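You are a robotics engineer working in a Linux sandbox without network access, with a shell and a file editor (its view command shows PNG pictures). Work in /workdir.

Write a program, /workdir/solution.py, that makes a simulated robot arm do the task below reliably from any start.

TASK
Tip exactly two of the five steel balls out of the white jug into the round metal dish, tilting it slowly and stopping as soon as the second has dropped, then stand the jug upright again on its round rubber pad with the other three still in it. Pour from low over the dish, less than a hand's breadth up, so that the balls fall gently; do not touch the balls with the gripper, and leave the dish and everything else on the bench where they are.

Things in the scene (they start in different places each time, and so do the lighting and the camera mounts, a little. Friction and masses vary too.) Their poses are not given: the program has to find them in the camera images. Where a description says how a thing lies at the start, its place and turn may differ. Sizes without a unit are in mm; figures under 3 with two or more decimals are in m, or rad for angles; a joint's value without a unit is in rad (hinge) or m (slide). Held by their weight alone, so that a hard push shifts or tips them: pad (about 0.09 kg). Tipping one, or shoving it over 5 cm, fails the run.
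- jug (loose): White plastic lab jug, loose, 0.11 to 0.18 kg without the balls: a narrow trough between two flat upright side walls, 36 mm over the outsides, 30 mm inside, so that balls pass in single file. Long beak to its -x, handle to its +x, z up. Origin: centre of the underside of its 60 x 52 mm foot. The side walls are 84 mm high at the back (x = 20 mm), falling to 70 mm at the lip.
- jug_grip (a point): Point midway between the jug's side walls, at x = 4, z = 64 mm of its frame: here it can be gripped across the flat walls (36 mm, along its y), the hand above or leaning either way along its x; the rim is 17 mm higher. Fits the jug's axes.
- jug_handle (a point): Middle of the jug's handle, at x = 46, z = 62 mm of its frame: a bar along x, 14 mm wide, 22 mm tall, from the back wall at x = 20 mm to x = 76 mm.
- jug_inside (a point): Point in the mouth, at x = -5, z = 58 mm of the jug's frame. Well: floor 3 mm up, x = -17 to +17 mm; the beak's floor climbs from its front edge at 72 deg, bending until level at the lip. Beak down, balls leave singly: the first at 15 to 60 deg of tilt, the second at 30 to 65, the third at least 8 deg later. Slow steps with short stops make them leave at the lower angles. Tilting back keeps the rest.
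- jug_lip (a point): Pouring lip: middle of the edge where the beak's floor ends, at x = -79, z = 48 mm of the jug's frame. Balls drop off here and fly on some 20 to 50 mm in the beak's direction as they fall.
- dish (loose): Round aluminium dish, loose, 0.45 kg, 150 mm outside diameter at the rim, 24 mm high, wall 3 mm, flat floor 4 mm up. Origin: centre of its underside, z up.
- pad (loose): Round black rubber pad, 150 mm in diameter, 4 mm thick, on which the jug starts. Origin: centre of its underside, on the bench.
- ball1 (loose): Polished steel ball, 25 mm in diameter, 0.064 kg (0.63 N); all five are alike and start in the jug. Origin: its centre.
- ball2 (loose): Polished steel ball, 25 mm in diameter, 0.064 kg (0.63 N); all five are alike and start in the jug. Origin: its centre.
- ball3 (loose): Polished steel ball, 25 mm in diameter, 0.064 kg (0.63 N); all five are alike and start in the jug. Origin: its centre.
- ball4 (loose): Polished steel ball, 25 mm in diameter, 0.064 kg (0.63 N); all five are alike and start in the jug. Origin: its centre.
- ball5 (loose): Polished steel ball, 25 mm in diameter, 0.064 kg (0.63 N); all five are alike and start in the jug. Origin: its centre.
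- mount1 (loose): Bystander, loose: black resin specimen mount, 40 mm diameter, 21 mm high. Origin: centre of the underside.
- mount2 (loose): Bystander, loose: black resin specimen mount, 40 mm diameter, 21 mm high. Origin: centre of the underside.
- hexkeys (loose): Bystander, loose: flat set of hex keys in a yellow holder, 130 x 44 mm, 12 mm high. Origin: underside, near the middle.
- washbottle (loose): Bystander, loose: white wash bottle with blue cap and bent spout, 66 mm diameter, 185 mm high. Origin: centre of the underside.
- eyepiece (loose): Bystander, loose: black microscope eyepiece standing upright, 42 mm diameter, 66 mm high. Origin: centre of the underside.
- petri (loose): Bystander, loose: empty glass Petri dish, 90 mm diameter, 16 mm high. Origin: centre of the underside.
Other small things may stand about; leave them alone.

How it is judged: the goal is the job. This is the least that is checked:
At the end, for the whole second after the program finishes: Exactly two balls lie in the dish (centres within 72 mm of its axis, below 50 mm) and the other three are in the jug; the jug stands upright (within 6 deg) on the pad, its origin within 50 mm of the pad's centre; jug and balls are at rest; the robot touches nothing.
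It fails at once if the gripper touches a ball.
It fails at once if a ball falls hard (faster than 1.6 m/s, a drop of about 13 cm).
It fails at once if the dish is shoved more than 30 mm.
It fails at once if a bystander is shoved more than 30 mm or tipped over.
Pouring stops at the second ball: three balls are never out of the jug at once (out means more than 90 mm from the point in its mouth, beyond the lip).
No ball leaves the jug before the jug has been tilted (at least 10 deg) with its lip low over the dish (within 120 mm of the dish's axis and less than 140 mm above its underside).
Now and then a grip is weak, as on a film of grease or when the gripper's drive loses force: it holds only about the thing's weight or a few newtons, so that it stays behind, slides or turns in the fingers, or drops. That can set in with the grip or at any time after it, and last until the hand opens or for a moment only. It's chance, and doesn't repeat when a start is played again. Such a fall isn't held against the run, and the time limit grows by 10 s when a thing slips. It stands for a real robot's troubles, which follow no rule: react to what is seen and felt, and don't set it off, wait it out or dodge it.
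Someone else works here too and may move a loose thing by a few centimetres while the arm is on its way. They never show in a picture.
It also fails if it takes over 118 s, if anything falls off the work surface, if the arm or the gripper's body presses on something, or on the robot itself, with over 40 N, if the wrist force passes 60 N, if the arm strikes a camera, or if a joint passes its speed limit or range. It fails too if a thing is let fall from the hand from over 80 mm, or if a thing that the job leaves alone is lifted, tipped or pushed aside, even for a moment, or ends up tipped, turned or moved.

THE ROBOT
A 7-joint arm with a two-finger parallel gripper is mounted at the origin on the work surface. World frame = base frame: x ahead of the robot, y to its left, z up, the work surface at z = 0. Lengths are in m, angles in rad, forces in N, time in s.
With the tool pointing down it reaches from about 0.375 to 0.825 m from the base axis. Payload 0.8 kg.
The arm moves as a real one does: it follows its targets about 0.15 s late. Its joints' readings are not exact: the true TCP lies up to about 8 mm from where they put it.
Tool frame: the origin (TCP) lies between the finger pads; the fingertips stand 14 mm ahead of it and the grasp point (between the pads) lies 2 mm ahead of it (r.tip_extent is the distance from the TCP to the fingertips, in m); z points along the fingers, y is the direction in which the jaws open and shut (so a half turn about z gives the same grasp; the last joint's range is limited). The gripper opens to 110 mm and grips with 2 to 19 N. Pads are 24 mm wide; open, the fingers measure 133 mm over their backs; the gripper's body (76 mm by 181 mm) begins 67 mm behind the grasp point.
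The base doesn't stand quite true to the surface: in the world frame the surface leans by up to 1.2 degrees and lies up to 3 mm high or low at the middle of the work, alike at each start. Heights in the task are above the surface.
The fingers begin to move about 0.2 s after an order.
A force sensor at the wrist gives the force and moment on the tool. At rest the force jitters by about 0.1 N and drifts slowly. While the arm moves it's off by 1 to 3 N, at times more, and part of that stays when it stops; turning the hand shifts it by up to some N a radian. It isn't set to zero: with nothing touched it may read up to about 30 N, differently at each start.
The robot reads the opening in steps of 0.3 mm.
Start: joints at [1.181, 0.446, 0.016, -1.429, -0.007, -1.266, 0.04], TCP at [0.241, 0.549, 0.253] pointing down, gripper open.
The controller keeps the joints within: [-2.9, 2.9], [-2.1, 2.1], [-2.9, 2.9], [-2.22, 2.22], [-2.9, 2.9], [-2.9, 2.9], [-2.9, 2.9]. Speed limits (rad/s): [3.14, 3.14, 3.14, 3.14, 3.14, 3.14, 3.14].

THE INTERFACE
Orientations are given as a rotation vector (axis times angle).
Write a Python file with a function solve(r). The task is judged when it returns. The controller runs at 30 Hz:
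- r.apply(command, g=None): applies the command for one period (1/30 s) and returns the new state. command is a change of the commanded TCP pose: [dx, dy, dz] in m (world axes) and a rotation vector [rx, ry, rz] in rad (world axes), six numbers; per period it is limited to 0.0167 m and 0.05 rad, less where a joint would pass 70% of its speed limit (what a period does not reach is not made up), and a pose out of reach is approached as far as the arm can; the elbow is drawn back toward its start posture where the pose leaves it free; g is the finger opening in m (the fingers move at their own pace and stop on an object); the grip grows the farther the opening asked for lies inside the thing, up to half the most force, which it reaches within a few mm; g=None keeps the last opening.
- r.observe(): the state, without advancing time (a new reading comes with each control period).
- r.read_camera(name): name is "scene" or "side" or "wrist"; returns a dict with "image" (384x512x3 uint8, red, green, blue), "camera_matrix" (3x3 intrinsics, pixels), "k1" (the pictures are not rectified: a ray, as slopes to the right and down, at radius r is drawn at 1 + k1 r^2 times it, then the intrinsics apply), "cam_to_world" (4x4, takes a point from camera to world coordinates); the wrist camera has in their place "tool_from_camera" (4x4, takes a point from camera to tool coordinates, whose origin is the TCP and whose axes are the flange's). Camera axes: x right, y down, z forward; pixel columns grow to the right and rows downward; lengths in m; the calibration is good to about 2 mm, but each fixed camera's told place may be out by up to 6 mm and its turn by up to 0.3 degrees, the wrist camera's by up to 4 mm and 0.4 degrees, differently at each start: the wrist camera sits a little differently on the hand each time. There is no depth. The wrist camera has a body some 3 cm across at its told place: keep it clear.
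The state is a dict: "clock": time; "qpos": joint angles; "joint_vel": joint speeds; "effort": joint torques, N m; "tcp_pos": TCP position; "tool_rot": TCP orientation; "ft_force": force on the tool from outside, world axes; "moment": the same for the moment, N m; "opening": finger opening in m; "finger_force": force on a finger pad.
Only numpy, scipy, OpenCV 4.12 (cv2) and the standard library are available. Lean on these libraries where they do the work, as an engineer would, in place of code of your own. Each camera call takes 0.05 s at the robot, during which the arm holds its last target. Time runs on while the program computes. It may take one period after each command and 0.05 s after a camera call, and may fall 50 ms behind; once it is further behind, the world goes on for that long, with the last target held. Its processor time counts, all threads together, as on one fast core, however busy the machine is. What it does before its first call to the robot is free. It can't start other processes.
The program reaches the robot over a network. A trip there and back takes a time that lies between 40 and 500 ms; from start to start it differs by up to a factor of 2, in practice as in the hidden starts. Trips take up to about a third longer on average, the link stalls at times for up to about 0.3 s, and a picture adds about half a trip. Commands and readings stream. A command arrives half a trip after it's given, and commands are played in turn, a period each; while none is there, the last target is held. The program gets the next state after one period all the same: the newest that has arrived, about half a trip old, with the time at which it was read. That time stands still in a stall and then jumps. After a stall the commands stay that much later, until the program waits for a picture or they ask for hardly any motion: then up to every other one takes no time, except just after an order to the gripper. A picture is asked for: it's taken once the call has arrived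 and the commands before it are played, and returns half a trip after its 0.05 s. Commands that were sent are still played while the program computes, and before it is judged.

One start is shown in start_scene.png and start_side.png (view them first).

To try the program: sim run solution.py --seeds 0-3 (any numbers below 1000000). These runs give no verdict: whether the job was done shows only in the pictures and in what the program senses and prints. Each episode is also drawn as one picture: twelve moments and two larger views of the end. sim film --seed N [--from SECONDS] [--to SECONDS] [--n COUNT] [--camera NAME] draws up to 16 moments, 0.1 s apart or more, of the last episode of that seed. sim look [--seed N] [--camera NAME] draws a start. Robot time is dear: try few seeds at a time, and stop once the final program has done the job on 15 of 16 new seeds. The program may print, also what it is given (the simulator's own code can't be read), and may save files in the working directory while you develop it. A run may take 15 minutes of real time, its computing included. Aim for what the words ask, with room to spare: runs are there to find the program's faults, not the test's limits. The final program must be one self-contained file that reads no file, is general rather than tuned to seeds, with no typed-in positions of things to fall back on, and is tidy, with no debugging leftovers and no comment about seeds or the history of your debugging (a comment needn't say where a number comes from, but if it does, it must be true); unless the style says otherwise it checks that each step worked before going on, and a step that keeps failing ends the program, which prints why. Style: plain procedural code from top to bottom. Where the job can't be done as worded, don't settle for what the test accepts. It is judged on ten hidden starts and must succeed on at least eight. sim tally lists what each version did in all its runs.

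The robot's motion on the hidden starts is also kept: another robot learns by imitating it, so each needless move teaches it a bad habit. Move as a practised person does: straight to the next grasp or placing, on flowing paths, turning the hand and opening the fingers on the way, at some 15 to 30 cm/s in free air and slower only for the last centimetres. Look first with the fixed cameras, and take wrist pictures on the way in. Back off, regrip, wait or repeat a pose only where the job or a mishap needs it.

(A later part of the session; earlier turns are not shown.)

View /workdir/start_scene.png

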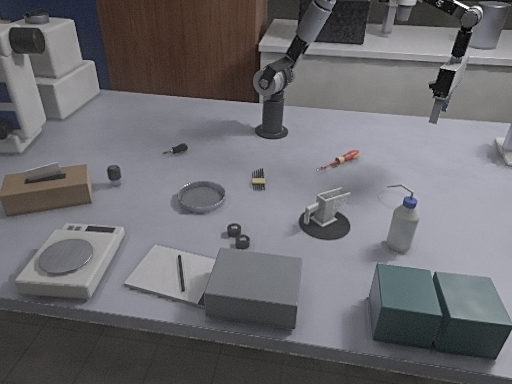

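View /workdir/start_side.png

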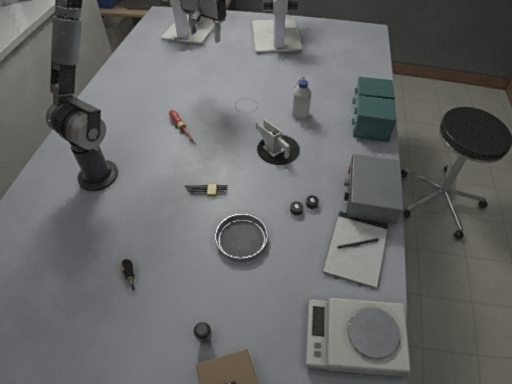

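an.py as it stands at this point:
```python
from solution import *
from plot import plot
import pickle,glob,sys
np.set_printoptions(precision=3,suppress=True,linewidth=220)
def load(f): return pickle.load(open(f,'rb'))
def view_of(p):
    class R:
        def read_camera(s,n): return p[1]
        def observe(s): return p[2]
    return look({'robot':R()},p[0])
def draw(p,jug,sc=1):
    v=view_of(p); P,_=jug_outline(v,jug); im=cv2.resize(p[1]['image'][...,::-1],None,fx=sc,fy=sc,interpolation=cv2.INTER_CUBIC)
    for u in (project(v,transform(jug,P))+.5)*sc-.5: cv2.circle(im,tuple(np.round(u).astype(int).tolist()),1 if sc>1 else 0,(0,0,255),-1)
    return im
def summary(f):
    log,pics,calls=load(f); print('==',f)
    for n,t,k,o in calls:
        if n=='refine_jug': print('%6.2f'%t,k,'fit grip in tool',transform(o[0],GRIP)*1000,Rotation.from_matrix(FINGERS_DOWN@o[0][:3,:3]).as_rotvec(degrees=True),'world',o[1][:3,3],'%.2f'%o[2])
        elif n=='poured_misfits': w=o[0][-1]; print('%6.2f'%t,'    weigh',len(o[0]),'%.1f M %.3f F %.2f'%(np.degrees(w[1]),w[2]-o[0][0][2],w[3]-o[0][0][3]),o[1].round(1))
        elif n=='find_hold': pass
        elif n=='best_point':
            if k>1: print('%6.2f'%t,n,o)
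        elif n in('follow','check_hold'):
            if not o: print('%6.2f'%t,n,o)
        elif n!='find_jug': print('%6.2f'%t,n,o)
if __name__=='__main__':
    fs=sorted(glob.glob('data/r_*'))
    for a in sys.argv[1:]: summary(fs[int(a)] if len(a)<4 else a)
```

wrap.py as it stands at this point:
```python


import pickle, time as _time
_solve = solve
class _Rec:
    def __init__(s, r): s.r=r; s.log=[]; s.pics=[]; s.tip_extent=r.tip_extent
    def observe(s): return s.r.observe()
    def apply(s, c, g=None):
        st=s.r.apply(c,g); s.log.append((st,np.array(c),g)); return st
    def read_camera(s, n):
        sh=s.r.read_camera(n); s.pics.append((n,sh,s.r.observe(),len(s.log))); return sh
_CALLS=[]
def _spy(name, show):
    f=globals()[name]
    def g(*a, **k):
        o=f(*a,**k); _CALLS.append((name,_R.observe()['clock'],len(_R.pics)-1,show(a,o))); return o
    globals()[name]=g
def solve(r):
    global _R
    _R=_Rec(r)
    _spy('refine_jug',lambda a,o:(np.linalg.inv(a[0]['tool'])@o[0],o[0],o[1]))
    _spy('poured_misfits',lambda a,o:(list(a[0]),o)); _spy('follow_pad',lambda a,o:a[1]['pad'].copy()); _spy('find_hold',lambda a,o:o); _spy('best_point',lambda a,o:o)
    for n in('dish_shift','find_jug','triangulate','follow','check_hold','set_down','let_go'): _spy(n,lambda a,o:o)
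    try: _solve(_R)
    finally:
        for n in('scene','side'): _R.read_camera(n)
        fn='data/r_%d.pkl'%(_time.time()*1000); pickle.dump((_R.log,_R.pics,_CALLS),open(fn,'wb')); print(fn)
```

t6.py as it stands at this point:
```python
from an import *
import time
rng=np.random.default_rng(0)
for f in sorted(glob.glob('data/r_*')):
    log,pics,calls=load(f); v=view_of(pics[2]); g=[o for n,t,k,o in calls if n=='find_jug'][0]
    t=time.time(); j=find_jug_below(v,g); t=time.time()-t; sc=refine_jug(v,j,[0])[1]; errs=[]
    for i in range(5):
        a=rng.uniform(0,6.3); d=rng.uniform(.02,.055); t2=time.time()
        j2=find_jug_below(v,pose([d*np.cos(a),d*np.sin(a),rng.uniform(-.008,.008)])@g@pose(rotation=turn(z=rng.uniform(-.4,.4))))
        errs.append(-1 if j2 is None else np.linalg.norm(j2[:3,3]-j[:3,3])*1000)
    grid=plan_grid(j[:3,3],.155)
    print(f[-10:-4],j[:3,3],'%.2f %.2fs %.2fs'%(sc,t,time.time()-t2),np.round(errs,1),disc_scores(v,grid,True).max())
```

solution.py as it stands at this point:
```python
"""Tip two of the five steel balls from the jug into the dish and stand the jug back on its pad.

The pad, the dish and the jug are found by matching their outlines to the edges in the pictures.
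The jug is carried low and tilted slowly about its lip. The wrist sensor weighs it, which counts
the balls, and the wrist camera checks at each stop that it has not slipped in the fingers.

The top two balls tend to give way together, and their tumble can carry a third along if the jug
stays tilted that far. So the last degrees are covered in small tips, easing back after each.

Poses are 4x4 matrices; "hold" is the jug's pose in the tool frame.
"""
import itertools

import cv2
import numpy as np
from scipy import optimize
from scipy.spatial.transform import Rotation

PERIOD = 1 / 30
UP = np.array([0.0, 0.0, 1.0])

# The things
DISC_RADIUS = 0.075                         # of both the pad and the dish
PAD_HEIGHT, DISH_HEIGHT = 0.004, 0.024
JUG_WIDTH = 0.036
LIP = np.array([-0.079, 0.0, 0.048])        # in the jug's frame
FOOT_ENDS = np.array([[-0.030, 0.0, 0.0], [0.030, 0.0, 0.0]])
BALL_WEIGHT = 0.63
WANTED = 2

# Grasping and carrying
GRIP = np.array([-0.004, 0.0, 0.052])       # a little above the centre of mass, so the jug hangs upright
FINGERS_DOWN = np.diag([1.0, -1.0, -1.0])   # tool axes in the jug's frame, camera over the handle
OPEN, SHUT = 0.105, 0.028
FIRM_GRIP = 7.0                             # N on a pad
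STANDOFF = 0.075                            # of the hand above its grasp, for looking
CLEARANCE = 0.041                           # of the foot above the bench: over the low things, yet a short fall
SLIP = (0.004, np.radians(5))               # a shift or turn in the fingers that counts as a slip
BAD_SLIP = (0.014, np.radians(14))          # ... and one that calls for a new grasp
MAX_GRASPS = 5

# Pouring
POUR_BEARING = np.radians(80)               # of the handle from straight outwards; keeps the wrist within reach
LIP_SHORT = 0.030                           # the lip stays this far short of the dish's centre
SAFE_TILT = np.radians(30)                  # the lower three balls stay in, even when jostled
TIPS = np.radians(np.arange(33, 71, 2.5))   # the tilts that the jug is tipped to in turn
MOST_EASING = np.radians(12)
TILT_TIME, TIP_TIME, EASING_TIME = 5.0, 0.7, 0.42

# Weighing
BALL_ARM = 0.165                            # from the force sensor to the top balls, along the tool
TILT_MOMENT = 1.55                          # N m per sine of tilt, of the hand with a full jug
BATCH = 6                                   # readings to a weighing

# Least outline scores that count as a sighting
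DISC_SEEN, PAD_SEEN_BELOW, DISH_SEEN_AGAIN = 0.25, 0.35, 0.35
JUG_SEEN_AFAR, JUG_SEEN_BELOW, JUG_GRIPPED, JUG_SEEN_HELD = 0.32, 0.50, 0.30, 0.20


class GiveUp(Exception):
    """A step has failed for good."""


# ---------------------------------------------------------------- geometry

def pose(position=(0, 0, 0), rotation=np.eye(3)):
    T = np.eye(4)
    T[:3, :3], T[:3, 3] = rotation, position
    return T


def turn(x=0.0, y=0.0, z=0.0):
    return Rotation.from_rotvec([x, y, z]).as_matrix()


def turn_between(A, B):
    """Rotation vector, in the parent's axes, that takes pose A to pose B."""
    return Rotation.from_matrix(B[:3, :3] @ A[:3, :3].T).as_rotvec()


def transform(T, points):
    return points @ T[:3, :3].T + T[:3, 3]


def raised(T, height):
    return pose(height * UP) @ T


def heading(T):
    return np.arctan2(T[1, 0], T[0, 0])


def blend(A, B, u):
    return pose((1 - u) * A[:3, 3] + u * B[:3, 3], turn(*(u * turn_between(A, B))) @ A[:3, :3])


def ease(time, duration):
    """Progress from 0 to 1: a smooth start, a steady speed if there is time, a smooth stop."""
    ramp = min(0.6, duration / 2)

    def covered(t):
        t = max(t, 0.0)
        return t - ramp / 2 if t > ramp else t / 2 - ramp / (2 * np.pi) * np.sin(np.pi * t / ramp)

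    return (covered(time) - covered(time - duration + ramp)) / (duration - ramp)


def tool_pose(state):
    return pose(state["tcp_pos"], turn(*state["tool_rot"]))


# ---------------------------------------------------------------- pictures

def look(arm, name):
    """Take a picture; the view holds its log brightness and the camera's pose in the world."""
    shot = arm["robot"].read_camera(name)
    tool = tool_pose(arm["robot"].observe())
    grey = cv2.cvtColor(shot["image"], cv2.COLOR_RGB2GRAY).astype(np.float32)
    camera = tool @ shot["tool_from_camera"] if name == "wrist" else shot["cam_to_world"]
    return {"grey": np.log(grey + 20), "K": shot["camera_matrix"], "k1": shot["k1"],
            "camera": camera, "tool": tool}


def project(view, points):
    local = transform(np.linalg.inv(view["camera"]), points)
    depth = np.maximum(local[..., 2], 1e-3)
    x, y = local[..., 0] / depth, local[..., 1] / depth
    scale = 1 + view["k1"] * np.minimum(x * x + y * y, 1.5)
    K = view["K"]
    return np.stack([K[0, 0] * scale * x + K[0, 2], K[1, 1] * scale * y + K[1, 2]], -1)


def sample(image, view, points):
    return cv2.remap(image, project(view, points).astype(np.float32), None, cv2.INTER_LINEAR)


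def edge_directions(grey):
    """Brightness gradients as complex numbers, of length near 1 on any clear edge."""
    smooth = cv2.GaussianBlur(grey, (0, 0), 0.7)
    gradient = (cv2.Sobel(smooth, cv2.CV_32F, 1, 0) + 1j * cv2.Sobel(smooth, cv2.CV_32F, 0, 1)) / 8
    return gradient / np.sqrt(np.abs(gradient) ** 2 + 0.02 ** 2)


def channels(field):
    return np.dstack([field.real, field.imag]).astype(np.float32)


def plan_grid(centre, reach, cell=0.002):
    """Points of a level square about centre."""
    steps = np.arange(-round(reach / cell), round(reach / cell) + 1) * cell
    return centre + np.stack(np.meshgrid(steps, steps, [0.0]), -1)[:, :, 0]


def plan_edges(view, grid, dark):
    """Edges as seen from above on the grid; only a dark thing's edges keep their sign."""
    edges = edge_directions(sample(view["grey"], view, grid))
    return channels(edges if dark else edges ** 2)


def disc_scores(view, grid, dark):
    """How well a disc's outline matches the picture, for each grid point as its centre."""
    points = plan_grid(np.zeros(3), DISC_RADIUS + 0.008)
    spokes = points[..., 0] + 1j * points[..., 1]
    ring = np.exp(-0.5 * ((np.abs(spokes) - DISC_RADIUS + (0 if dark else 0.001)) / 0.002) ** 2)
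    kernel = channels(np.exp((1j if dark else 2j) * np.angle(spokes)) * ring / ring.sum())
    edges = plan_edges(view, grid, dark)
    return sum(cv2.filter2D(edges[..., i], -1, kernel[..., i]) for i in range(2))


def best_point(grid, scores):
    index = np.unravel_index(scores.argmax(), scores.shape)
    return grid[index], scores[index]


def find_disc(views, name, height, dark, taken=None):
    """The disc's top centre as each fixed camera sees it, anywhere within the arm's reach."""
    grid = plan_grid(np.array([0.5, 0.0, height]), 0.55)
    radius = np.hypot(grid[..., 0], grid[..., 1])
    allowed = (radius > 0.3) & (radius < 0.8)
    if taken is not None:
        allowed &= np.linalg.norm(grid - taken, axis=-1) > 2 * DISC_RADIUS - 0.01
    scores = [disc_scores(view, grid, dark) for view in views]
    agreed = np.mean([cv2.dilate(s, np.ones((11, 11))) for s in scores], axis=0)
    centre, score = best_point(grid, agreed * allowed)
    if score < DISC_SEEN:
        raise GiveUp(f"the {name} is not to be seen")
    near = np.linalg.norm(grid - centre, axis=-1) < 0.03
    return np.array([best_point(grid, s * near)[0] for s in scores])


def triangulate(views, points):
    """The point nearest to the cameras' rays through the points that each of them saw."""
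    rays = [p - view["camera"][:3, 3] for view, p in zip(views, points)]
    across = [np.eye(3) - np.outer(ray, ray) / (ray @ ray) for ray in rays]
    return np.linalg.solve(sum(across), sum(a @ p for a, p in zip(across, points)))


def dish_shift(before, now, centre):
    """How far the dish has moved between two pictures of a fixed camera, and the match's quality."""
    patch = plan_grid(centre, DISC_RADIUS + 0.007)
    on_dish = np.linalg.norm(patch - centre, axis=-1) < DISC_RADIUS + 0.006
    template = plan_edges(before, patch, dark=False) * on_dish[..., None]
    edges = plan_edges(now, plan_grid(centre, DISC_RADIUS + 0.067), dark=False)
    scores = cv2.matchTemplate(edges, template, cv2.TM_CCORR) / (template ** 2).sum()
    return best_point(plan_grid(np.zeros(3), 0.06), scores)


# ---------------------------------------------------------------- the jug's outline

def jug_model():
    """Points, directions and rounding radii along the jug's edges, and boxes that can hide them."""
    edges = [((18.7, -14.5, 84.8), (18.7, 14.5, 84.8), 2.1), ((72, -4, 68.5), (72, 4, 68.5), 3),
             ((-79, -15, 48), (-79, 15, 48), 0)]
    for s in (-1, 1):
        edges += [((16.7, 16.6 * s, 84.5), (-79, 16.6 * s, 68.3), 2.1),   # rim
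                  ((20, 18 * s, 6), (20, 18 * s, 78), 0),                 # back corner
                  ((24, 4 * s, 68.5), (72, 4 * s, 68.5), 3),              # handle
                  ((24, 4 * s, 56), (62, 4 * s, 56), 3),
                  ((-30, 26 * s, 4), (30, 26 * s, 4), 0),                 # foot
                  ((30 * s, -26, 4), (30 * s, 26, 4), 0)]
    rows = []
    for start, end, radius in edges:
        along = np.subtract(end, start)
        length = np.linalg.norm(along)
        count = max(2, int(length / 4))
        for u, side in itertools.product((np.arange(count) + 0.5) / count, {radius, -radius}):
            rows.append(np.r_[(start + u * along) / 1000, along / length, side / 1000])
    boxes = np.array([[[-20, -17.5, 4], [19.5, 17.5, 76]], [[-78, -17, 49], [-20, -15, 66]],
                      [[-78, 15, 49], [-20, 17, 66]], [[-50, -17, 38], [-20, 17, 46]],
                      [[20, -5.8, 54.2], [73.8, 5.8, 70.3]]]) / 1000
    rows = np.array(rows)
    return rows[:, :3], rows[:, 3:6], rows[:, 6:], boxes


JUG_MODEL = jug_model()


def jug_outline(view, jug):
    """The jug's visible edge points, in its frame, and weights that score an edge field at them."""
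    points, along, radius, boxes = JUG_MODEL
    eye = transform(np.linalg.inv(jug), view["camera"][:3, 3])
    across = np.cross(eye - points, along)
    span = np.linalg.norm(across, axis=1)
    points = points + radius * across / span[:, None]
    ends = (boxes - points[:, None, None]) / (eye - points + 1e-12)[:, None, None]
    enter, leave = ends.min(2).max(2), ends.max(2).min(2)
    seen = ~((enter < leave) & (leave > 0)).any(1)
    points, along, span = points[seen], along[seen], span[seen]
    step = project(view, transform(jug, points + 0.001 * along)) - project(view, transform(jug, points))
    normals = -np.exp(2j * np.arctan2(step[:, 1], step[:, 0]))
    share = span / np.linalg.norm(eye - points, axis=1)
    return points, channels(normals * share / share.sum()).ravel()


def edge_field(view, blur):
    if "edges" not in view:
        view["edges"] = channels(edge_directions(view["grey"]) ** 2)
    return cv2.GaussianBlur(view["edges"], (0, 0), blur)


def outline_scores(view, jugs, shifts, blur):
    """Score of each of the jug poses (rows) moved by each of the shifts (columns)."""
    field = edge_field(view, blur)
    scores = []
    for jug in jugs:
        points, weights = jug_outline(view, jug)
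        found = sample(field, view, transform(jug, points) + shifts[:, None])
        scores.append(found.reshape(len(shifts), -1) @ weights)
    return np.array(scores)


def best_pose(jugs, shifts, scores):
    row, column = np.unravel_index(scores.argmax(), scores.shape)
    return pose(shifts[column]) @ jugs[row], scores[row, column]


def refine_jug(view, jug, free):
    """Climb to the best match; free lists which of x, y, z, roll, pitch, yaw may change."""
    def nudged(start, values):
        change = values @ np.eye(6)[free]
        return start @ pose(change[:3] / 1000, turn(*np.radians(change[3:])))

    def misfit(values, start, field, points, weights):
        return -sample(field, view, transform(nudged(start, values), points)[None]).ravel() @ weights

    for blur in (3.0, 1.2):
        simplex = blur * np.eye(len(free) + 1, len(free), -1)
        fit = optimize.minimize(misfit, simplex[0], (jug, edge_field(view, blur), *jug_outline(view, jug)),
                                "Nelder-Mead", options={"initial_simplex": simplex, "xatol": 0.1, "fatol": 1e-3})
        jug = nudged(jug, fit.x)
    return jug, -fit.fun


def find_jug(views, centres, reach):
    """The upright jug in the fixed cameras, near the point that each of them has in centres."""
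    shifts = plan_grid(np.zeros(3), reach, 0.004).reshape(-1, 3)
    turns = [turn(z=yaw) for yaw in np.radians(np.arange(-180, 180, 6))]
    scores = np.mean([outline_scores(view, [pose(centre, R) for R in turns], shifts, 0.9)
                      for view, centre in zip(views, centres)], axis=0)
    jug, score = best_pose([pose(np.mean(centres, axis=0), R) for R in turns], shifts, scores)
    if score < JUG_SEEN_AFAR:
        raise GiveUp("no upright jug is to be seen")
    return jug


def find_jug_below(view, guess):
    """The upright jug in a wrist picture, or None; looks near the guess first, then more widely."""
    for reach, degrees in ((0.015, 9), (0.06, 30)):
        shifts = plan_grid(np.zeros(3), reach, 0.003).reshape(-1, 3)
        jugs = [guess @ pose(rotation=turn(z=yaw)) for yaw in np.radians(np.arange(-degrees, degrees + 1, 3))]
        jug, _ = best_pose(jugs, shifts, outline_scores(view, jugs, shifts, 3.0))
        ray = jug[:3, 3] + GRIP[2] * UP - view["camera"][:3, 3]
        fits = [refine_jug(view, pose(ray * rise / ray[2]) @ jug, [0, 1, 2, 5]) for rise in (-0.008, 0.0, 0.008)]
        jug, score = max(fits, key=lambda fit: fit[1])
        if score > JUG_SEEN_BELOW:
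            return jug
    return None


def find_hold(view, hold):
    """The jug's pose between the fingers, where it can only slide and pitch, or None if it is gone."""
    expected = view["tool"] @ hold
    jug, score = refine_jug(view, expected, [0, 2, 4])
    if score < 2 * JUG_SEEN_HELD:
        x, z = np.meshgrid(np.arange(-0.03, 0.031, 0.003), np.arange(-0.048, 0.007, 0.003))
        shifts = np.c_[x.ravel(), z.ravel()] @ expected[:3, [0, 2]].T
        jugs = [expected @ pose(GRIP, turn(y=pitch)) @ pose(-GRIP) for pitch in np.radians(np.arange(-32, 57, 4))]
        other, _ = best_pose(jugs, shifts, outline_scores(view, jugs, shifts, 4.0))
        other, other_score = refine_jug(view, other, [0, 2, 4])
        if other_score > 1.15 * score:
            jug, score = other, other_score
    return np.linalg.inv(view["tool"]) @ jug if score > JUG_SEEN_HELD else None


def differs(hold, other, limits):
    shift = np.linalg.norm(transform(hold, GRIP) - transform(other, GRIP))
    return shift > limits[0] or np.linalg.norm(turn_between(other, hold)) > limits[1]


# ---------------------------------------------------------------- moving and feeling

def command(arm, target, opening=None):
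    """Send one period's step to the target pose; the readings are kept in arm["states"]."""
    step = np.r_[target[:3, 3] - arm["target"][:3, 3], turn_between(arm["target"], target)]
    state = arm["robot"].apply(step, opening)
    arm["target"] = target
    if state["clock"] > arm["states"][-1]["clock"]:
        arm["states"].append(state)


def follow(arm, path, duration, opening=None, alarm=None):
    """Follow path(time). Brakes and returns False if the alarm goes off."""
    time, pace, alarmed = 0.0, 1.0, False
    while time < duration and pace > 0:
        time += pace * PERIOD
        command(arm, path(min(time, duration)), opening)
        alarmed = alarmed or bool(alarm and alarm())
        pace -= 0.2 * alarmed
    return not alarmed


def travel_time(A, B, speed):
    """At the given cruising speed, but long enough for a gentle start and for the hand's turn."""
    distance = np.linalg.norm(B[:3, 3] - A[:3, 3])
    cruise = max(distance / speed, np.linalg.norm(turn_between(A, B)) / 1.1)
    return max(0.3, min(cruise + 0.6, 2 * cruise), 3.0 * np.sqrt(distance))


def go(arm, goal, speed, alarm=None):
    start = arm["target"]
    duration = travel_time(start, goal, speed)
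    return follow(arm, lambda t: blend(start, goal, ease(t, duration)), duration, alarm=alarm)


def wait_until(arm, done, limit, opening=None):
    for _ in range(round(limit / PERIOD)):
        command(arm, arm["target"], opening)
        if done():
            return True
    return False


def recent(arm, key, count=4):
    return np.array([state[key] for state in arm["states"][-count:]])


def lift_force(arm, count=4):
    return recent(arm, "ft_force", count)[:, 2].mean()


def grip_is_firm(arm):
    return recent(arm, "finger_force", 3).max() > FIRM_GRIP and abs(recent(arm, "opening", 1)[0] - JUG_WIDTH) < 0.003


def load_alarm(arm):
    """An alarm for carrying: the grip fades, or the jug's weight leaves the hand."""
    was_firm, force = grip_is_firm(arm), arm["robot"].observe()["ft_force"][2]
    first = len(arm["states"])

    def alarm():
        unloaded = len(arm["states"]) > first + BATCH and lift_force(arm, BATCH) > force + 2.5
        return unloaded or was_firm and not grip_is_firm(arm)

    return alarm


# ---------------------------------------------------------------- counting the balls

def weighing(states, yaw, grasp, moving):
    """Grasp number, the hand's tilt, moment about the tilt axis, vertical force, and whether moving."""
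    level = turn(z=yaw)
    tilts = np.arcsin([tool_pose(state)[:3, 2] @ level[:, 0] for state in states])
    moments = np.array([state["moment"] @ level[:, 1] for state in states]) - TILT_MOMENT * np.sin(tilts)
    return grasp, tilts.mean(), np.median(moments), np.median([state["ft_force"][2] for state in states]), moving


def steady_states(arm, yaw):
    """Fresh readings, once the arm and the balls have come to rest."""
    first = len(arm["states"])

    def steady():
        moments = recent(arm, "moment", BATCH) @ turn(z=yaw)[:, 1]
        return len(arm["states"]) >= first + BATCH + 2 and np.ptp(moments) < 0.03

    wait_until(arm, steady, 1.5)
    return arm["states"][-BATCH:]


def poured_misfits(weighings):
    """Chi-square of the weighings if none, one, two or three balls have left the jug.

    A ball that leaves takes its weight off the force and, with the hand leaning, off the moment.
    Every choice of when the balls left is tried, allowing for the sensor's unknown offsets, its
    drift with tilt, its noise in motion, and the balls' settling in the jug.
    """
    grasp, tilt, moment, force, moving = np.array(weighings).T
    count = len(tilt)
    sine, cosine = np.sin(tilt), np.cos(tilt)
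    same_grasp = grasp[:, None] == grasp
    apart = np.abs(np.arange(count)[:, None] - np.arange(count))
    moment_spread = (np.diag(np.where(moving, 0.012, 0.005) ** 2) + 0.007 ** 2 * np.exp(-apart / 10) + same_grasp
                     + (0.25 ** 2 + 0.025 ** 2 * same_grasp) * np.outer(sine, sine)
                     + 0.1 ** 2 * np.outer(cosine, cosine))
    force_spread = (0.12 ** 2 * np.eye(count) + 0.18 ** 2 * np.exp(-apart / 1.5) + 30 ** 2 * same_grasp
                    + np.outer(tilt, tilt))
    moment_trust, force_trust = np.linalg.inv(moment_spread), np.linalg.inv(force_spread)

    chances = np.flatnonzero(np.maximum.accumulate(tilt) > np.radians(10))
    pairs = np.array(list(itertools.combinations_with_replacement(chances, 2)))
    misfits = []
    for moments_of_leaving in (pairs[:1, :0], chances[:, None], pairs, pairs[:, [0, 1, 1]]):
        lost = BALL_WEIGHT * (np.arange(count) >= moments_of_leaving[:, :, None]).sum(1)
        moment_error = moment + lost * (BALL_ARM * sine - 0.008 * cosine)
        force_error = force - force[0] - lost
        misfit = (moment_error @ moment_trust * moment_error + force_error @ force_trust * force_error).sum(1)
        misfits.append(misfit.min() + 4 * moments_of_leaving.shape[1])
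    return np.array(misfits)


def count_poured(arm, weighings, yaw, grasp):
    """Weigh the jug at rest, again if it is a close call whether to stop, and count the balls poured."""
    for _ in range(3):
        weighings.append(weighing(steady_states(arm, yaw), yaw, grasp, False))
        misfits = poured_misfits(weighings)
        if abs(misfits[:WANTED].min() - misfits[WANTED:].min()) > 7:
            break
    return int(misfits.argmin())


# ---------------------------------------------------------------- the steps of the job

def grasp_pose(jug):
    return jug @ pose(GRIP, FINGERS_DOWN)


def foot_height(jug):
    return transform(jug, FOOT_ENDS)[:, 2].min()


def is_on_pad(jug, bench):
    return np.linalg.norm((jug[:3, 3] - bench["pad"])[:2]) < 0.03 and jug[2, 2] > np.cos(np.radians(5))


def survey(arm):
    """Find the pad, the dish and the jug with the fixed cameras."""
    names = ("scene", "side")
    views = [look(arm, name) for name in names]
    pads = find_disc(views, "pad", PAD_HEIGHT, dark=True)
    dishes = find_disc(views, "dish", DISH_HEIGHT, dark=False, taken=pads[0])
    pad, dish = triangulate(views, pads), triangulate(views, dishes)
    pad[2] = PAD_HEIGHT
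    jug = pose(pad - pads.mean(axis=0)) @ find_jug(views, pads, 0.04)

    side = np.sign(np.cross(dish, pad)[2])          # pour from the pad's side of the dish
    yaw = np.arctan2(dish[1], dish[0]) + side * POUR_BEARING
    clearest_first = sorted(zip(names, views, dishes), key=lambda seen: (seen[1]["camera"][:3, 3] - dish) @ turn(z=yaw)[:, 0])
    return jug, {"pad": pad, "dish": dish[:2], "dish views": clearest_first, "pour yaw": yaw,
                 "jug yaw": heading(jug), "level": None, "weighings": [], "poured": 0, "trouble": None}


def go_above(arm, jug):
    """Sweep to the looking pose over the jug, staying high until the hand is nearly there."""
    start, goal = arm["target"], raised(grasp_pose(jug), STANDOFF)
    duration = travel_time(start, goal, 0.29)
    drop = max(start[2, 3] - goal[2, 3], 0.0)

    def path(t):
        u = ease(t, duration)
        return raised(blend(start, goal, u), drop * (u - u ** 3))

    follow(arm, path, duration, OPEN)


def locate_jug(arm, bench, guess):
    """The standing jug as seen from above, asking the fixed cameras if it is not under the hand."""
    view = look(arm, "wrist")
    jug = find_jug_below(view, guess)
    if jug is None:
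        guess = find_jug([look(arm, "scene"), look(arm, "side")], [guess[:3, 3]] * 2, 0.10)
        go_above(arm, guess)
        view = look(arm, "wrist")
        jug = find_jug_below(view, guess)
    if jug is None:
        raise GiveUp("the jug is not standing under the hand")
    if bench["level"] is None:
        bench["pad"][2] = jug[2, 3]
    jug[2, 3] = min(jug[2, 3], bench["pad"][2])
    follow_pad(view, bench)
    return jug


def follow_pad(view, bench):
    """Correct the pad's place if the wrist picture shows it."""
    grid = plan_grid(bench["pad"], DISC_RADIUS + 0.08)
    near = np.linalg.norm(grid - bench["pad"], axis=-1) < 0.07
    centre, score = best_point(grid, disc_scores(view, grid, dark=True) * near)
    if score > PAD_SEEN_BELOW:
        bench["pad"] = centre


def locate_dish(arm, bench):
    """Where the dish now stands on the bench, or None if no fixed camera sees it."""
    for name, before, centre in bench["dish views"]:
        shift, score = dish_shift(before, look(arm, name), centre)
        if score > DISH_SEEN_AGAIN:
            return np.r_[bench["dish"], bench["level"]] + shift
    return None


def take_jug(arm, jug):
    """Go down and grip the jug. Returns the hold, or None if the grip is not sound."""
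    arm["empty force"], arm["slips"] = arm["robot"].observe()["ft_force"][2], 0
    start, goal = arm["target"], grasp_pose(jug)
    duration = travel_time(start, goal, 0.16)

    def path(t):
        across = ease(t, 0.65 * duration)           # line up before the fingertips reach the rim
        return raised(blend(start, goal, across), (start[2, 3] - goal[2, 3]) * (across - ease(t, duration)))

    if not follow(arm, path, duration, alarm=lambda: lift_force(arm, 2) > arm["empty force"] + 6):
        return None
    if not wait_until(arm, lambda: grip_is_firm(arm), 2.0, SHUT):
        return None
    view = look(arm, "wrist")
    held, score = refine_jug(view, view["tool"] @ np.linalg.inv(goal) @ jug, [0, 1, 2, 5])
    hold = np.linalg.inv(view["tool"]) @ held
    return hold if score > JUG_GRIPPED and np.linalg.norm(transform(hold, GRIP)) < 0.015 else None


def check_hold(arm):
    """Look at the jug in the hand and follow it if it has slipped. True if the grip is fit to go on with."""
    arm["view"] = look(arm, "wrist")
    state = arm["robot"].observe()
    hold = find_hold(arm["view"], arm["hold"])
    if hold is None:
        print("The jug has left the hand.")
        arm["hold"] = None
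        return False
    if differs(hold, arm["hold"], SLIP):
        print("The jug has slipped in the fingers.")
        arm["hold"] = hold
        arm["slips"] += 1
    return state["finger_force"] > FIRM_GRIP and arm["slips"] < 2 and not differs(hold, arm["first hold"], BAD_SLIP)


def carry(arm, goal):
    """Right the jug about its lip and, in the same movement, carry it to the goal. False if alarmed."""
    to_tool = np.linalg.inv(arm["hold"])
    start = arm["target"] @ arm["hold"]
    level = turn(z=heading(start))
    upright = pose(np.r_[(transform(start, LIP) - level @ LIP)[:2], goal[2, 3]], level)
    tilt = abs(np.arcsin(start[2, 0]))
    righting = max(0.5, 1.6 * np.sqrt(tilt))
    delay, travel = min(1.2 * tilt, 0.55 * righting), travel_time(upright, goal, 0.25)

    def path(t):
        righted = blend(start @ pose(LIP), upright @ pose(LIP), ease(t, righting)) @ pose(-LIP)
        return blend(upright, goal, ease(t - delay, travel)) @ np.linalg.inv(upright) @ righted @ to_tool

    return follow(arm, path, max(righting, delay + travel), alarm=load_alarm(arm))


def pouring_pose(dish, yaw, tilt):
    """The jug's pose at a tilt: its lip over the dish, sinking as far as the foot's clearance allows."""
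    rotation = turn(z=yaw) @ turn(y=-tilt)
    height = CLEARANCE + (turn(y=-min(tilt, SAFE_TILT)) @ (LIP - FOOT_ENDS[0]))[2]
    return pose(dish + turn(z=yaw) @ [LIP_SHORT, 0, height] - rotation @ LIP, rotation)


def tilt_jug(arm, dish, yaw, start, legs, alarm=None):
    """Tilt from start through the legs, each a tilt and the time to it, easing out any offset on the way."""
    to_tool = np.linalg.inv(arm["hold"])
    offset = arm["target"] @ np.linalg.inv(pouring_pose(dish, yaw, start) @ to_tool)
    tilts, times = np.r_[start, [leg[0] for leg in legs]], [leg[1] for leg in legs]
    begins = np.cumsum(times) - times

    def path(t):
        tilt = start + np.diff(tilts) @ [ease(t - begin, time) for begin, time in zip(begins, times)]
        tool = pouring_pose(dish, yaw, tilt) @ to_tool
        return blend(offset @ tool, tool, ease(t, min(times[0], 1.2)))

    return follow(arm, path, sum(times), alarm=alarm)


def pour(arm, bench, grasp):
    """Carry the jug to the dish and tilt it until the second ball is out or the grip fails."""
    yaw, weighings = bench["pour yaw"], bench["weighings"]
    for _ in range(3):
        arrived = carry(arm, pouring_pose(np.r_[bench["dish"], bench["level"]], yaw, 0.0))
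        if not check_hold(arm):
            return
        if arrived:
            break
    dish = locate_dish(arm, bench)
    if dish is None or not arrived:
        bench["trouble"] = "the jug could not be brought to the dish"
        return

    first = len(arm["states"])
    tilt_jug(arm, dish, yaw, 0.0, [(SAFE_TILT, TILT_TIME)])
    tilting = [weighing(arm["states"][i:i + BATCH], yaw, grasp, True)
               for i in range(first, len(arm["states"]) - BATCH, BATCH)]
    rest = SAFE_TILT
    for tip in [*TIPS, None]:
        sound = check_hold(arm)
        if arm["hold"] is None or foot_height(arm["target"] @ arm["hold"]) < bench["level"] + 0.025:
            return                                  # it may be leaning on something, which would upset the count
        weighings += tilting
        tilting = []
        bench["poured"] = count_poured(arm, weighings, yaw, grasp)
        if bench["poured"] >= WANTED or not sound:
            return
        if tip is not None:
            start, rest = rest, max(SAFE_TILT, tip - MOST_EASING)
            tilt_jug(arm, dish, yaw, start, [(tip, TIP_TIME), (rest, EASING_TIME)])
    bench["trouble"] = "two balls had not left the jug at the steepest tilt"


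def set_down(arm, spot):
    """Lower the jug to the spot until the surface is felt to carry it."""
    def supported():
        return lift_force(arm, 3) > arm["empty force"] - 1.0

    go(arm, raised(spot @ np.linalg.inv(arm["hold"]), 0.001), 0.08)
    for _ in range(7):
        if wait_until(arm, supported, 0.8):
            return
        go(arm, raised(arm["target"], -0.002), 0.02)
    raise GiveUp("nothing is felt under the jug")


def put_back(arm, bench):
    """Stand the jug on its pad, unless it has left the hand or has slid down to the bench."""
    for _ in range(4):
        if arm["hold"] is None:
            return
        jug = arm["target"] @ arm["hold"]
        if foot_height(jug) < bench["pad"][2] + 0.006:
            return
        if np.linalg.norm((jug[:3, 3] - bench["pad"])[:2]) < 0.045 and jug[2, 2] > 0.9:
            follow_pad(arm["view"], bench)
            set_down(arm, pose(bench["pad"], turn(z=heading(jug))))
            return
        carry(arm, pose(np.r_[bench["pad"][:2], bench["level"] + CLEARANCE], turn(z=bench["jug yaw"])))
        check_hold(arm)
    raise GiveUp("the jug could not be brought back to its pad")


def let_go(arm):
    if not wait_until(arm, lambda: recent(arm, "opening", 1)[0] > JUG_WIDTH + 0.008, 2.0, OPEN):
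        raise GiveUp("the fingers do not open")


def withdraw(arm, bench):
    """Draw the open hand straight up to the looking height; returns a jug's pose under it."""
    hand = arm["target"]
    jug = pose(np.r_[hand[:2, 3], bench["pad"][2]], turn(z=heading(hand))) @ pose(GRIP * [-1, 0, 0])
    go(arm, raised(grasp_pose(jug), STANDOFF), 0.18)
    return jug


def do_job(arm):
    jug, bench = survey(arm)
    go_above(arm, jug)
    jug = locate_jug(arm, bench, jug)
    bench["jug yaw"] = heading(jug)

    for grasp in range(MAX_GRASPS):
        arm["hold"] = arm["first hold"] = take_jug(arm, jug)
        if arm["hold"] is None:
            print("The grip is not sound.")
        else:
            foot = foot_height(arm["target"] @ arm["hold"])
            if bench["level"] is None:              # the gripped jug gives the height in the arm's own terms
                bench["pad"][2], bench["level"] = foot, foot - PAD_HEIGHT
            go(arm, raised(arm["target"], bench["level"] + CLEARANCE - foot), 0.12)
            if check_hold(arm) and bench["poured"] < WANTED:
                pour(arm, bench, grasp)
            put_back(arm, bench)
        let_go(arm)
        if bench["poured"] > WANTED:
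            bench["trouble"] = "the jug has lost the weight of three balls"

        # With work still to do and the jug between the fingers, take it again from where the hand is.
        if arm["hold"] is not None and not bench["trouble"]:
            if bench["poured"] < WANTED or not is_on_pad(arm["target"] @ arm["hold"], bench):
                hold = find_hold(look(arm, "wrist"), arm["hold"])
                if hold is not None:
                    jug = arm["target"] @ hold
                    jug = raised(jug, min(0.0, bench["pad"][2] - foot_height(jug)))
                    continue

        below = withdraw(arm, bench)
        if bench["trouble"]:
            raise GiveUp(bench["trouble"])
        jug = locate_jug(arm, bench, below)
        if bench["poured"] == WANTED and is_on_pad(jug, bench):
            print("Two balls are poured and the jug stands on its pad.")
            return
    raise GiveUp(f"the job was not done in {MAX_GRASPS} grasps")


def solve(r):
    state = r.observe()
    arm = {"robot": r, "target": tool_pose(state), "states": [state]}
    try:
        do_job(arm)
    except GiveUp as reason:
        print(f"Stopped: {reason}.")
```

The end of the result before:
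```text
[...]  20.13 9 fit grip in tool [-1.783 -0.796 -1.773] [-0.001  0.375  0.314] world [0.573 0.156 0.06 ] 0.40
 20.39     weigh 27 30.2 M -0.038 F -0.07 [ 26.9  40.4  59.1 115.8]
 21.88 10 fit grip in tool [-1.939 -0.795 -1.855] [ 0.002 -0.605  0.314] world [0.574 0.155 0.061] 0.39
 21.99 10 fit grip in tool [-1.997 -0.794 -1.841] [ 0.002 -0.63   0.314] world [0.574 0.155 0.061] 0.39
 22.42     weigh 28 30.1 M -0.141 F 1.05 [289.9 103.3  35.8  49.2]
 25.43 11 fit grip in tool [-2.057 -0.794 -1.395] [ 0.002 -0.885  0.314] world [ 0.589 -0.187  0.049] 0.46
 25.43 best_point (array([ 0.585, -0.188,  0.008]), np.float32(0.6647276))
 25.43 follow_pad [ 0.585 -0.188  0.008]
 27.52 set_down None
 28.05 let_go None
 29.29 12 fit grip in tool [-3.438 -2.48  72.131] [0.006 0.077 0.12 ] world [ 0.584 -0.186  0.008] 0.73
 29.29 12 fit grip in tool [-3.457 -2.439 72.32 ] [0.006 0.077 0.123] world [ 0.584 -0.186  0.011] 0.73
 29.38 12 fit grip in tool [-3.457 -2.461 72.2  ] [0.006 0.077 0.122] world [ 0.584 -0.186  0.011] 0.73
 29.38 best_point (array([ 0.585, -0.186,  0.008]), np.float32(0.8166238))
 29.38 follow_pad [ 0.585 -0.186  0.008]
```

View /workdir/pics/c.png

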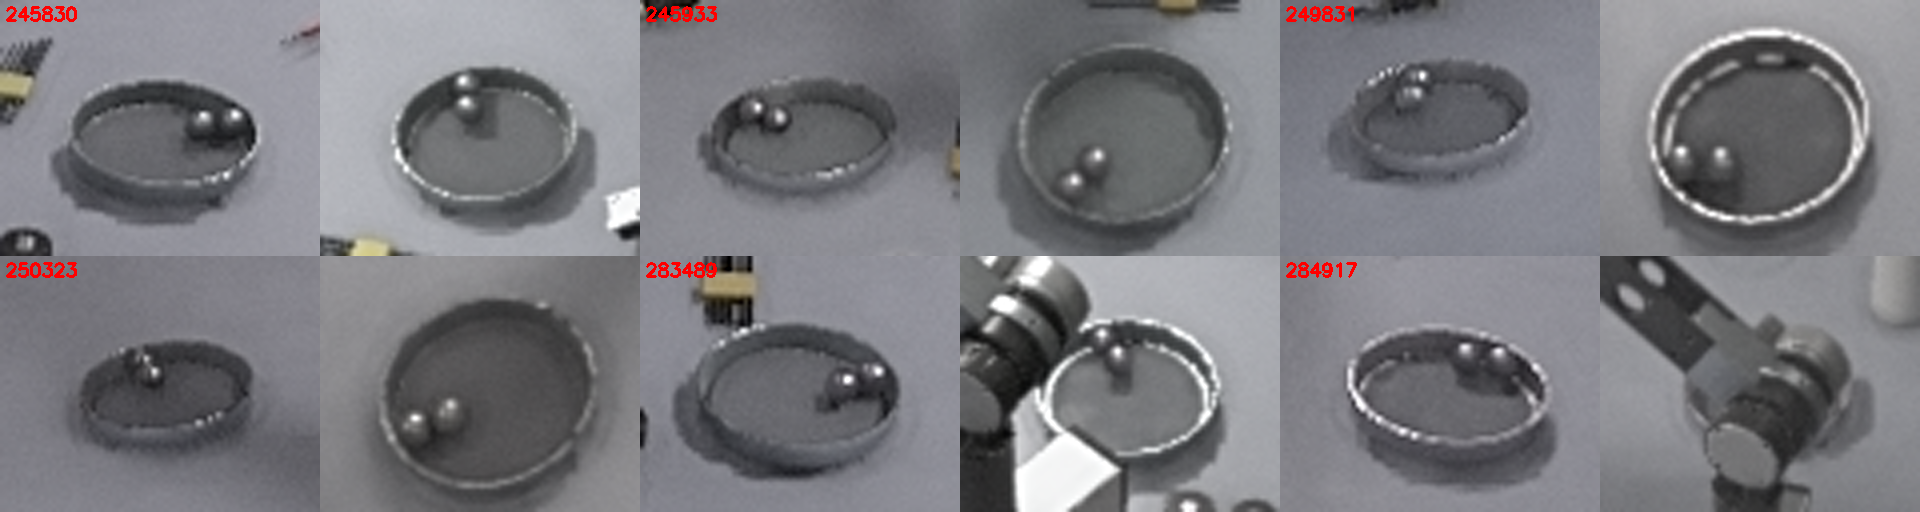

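```bash
cd /workdir; python3 - <<'E'
s=open('solution.py').read()
def rep(a,b):
    global s
    assert s.count(a)==1,(s.count(a),a); s=s.replace(a,b)
def between(a,b,new):
    global s
    i=s.index(a); j=s.index(b,i) if b else len(s); s=s[:i]+new+s[j:]
between('        ray = jug[:3, 3] + GRIP','        if score > JUG_SEEN_BELOW','        jug, score = refine_jug(view, jug, [0, 1, 5])\n')
between('def locate_jug','def locate_dish','''def locate_jug(arm, bench, guess):
    """The standing jug as seen from above, asking the fixed cameras if it is not under the hand."""
    for last_try in (False, True):
        view = look(arm, "wrist")
        pad = find_pad_below(view, bench["pad"])
        if pad is not None:
            guess = raised(guess, pad[2] - guess[2, 3])
            bench["pad"][:2] = pad[:2]
        jug = find_jug_below(view, guess)
        if jug is not None:
            return jug
        if not last_try:
            guess = find_jug([look(arm, "scene"), look(arm, "side")], [guess[:3, 3]] * 2, 0.10)
            go_above(arm, guess)
    raise GiveUp("the jug is not standing under the hand")


''')
rep('def dish_shift','''def find_pad_below(view, guess):
    """The pad's top centre in a wrist picture, its height told by its size, or None."""
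    found = []
    for rise in np.arange(-0.010, 0.0161, 0.002):
        grid = plan_grid(guess + rise * UP, DISC_RADIUS + 0.075)
        near = np.linalg.norm((grid - guess)[..., :2], axis=-1) < 0.07
        found.append(best_point(grid, disc_scores(view, grid, dark=True) * near))
    centre, score = max(found, key=lambda point: point[1])
    return centre if score > PAD_SEEN_BELOW else None


def dish_shift''')
rep('''            follow_pad(arm["view"], bench)
''','''            pad = find_pad_below(arm["view"], bench["pad"])
            if pad is not None:
                bench["pad"][:2] = pad[:2]
''')
rep('''        jug = locate_jug(arm, bench, below)
''','''        jug = locate_jug(arm, bench, below)
        if bench["level"] is not None:
            jug[2, 3] = bench["pad"][2]
''')
rep('arm["hold"]), 0.001), 0.08)','arm["hold"]), -0.001), 0.08)')
rep("np.arange(33, 71, 2.5)","np.arange(35, 71, 2.5)")
open('solution.py','w').write(s)
w=open('wrap.py').read()
w=w.replace(" _spy('follow_pad',lambda a,o:a[1]['pad'].copy());"," _spy('find_pad_below',lambda a,o:o);").replace("; _spy('best_point',lambda a,o:o)","")
open('wrap.py','w').write(w)
E
cat > t7.py <<'E'
from an import *
import time
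for f in sorted(glob.glob('data/r_*')):
    log,pics,calls=load(f); g=[o for n,t,k,o in calls if n=='find_jug'][0].copy(); pad=[o for n,t,k,o in calls if n=='triangulate'][0].copy(); pad[2]=.004
    out=[]
    for k in [2]+([len(pics)-3] if pics[-3][2]['opening']>.05 else []):
        v=view_of(pics[k]); t=time.time(); p=find_pad_below(v,pad); t=time.time()-t
        if k>2: g=[o[1] for n,t,kk,o in calls if n=='refine_jug'][-1]
        j=find_jug_below(v,raised(g,p[2]-g[2,3])); out+=[p,j[:3,3],'%.2f %.2fs'%(refine_jug(v,j,[0])[1],t)]
    print(f[-10:-4],*out,[round(o[1][2,3],4) for n,t,k,o in calls if n=='refine_jug' and k==3])
print()
for f in sorted(glob.glob('data/r_*'))[11:]:
    log,pics,calls=load(f); W=np.array([o[0] for n,t,k,o in calls if n=='poured_misfits'][-1],float)[:-1]; res=[]
    def drop(W,i): W=W.copy(); W[i:,2]-=.63*(.165*np.sin(W[i:,1])-.008*np.cos(W[i:,1])); W[i:,3]+=.63; return W
    for d in(14,17,20,24,28):
        i=np.argmax(W[:,1]>np.radians(d)); a=drop(W,i); b=drop(a,len(a)-1); m1,m2=poured_misfits(a),poured_misfits(b)
        res.append('%d:%d(%.0f) %d(%.0f)'%(d,m1.argmin(),m1[2]-m1[1],m2.argmin(),m2[1]-m2[2]))
    print(res)
E
export OMP_NUM_THREADS=1 OPENBLAS_NUM_THREADS=1; python3 t7.py
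```

```text
019043 [ 0.64  -0.104  0.01 ] [ 0.647 -0.12   0.01 ] 0.70 0.09s [ 0.638 -0.102  0.014] [ 0.645 -0.102  0.014] 0.70 0.08s [np.float64(0.0123)]
025352 [0.549 0.151 0.008] [0.543 0.16  0.008] 0.67 0.08s [0.549 0.151 0.012] [0.55  0.155 0.012] 0.70 0.08s [np.float64(0.0061)]
055401 [0.593 0.109 0.008] [0.602 0.124 0.008] 0.67 0.09s [0.593 0.107 0.014] [0.593 0.109 0.014] 0.70 0.08s [np.float64(0.0087)]
391221 [0.53  0.184 0.008] [0.544 0.172 0.008] 0.69 0.10s [np.float64(0.0094)]
412827 [ 0.64  -0.104  0.01 ] [ 0.647 -0.12   0.01 ] 0.70 0.09s [np.float64(0.0114)]
418833 [0.549 0.151 0.008] [0.543 0.16  0.008] 0.67 0.08s [np.float64(0.007)]
420690 [0.593 0.109 0.008] [0.602 0.124 0.008] 0.66 0.08s [np.float64(0.0097)]
437119 [ 0.587 -0.186  0.01 ] [ 0.601 -0.183  0.01 ] 0.73 0.09s [np.float64(0.0082)]
458171 [ 0.54  -0.232  0.01 ] [ 0.525 -0.209  0.01 ] 0.74 0.09s [np.float64(0.01)]
462355 [0.599 0.199 0.008] [0.611 0.202 0.008] 0.71 0.09s [np.float64(0.008)]
463505 [0.6   0.08  0.012] [0.599 0.063 0.012] 0.71 0.08s [np.float64(0.012)]
245830 [ 0.644 -0.104  0.012] [ 0.649 -0.12   0.012] 0.71 0.09s [ 0.642 -0.102  0.018] [ 0.645 -0.099  0.018] 0.68 0.09s [np.float64(0.0115)]
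245933 [0.532 0.184 0.008] [0.545 0.174 0.008] 0.70 0.09s [0.528 0.182 0.012] [0.529 0.184 0.012] 0.70 0.08s [np.float64(0.0093)]
249831 [0.597 0.111 0.008] [0.605 0.125 0.008] 0.65 0.08s [0.593 0.107 0.014] [0.593 0.11  0.014] 0.68 0.08s [np.float64(0.0115)]
250323 [0.549 0.153 0.004] [0.543 0.162 0.004] 0.69 0.08s [0.549 0.151 0.012] [0.545 0.155 0.012] 0.69 0.08s [np.float64(0.0073)]
283489 [ 0.542 -0.232  0.008] [ 0.528 -0.21   0.008] 0.73 0.08s [ 0.54  -0.234  0.014] [ 0.539 -0.233  0.014] 0.72 0.08s [np.float64(0.01)]
284917 [ 0.587 -0.188  0.006] [ 0.602 -0.185  0.006] 0.74 0.08s [ 0.587 -0.186  0.014] [ 0.585 -0.185  0.014] 0.72 0.08s [np.float64(0.0087)]

['14:1(18) 2(10)', '17:1(18) 2(19)', '20:1(18) 2(28)', '24:1(18) 2(37)', '28:1(18) 2(38)']
['14:1(17) 2(16)', '17:1(17) 2(24)', '20:1(17) 2(22)', '24:1(17) 2(33)', '28:1(17) 2(48)']
['14:1(14) 2(11)', '17:1(14) 2(20)', '20:1(14) 2(24)', '24:1(14) 2(27)', '28:1(14) 2(39)']
['14:1(17) 2(13)', '17:1(17) 2(20)', '20:1(17) 2(29)', '24:1(17) 2(31)', '28:1(17) 2(29)']
['14:1(19) 2(14)', '17:1(19) 2(11)', '20:1(19) 2(11)', '24:1(19) 2(9)', '28:1(19) 2(24)']
['14:1(14) 2(12)', '17:1(11) 2(12)', '20:1(14) 2(23)', '24:1(14) 2(31)', '28:1(14) 2(45)']
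```

```bash
cd /workdir; cat > fault.py <<'E'

_F={'on':False,'used':False,'n':0}
_apply=_Rec.apply; _obs=_Rec.observe
def _spoof(st):
    if _F['on'] and st['opening']>.033 and st['opening']<.038: st=dict(st); st['true_ff']=st['finger_force']; st['finger_force']=9.5
    return st
def _fapply(s,c,g=None):
    st=s.r.observe(); tilt=np.degrees(np.arccos(-tool_pose(st)[2,2])); _F['mt']=max(_F.get('mt',0),tilt)
    held=st['finger_force']>5
    if held: _F.setdefault('p0',st['tcp_pos'])
    d=np.linalg.norm((st['tcp_pos']-_F['p0'])[:2]) if 'p0' in _F else 0
    trig={'A':held and d>.05,'B':held,'C':tilt>18,'D':_F['mt']>30 and tilt<1 and d<.22,'E':held and d>.05}[MODE]
    if trig and not _F['used']: _F.update(on=True,used=True); print('fault at',st['clock'])
    if _F['on']:
        _F['n']+=1
        if g==OPEN: _F['on']=False
        elif MODE=='A': g=.04 if _F['n']<8 else SHUT
        else: g=GW
    st=_apply(s,c,g)
    if _F['on'] and _F['n']==25: print('ff',st['finger_force'])
    return _spoof(st)
_Rec.apply=_fapply; _Rec.observe=lambda s:_spoof(_obs(s))
E
run(){ (cat solution.py wrap.py; echo "MODE='$1'; GW=$2"; cat fault.py) > dev$1.py; sim run dev$1.py --seeds $3; }
run A 0 10; run B 0.0355 11
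```

```text
seed 10: ran (43.77 s, 4.82 s of it while the program computed)
  peaks (forces smoothed over 0.04 s; joint_speed as a share of its limit): {'wrist_N': 10.2, 'joint_speed': 0.32}
  printed:
    fault at 9.6083
    The jug has left the hand.
    The jug has slipped in the fingers.
    Stopped: the jug has lost the weight of three balls.
    data/r_1799223431587.pkl
seed 10 drawn, picture: /workdir/pics/film_47_10.png
1 run
seed 11: ran (30.29 s, 1.26 s of it while the program computed)
  peaks (forces smoothed over 0.04 s; joint_speed as a share of its limit): {'wrist_N': 14.35, 'joint_speed': 0.39}
  printed:
    fault at 8.2333
    ff 9.499170184135437
    Two balls are poured and the jug stands on its pad.
    data/r_1799223470612.pkl
seed 11 drawn, picture: /workdir/pics/film_48_11.png
1 run
```

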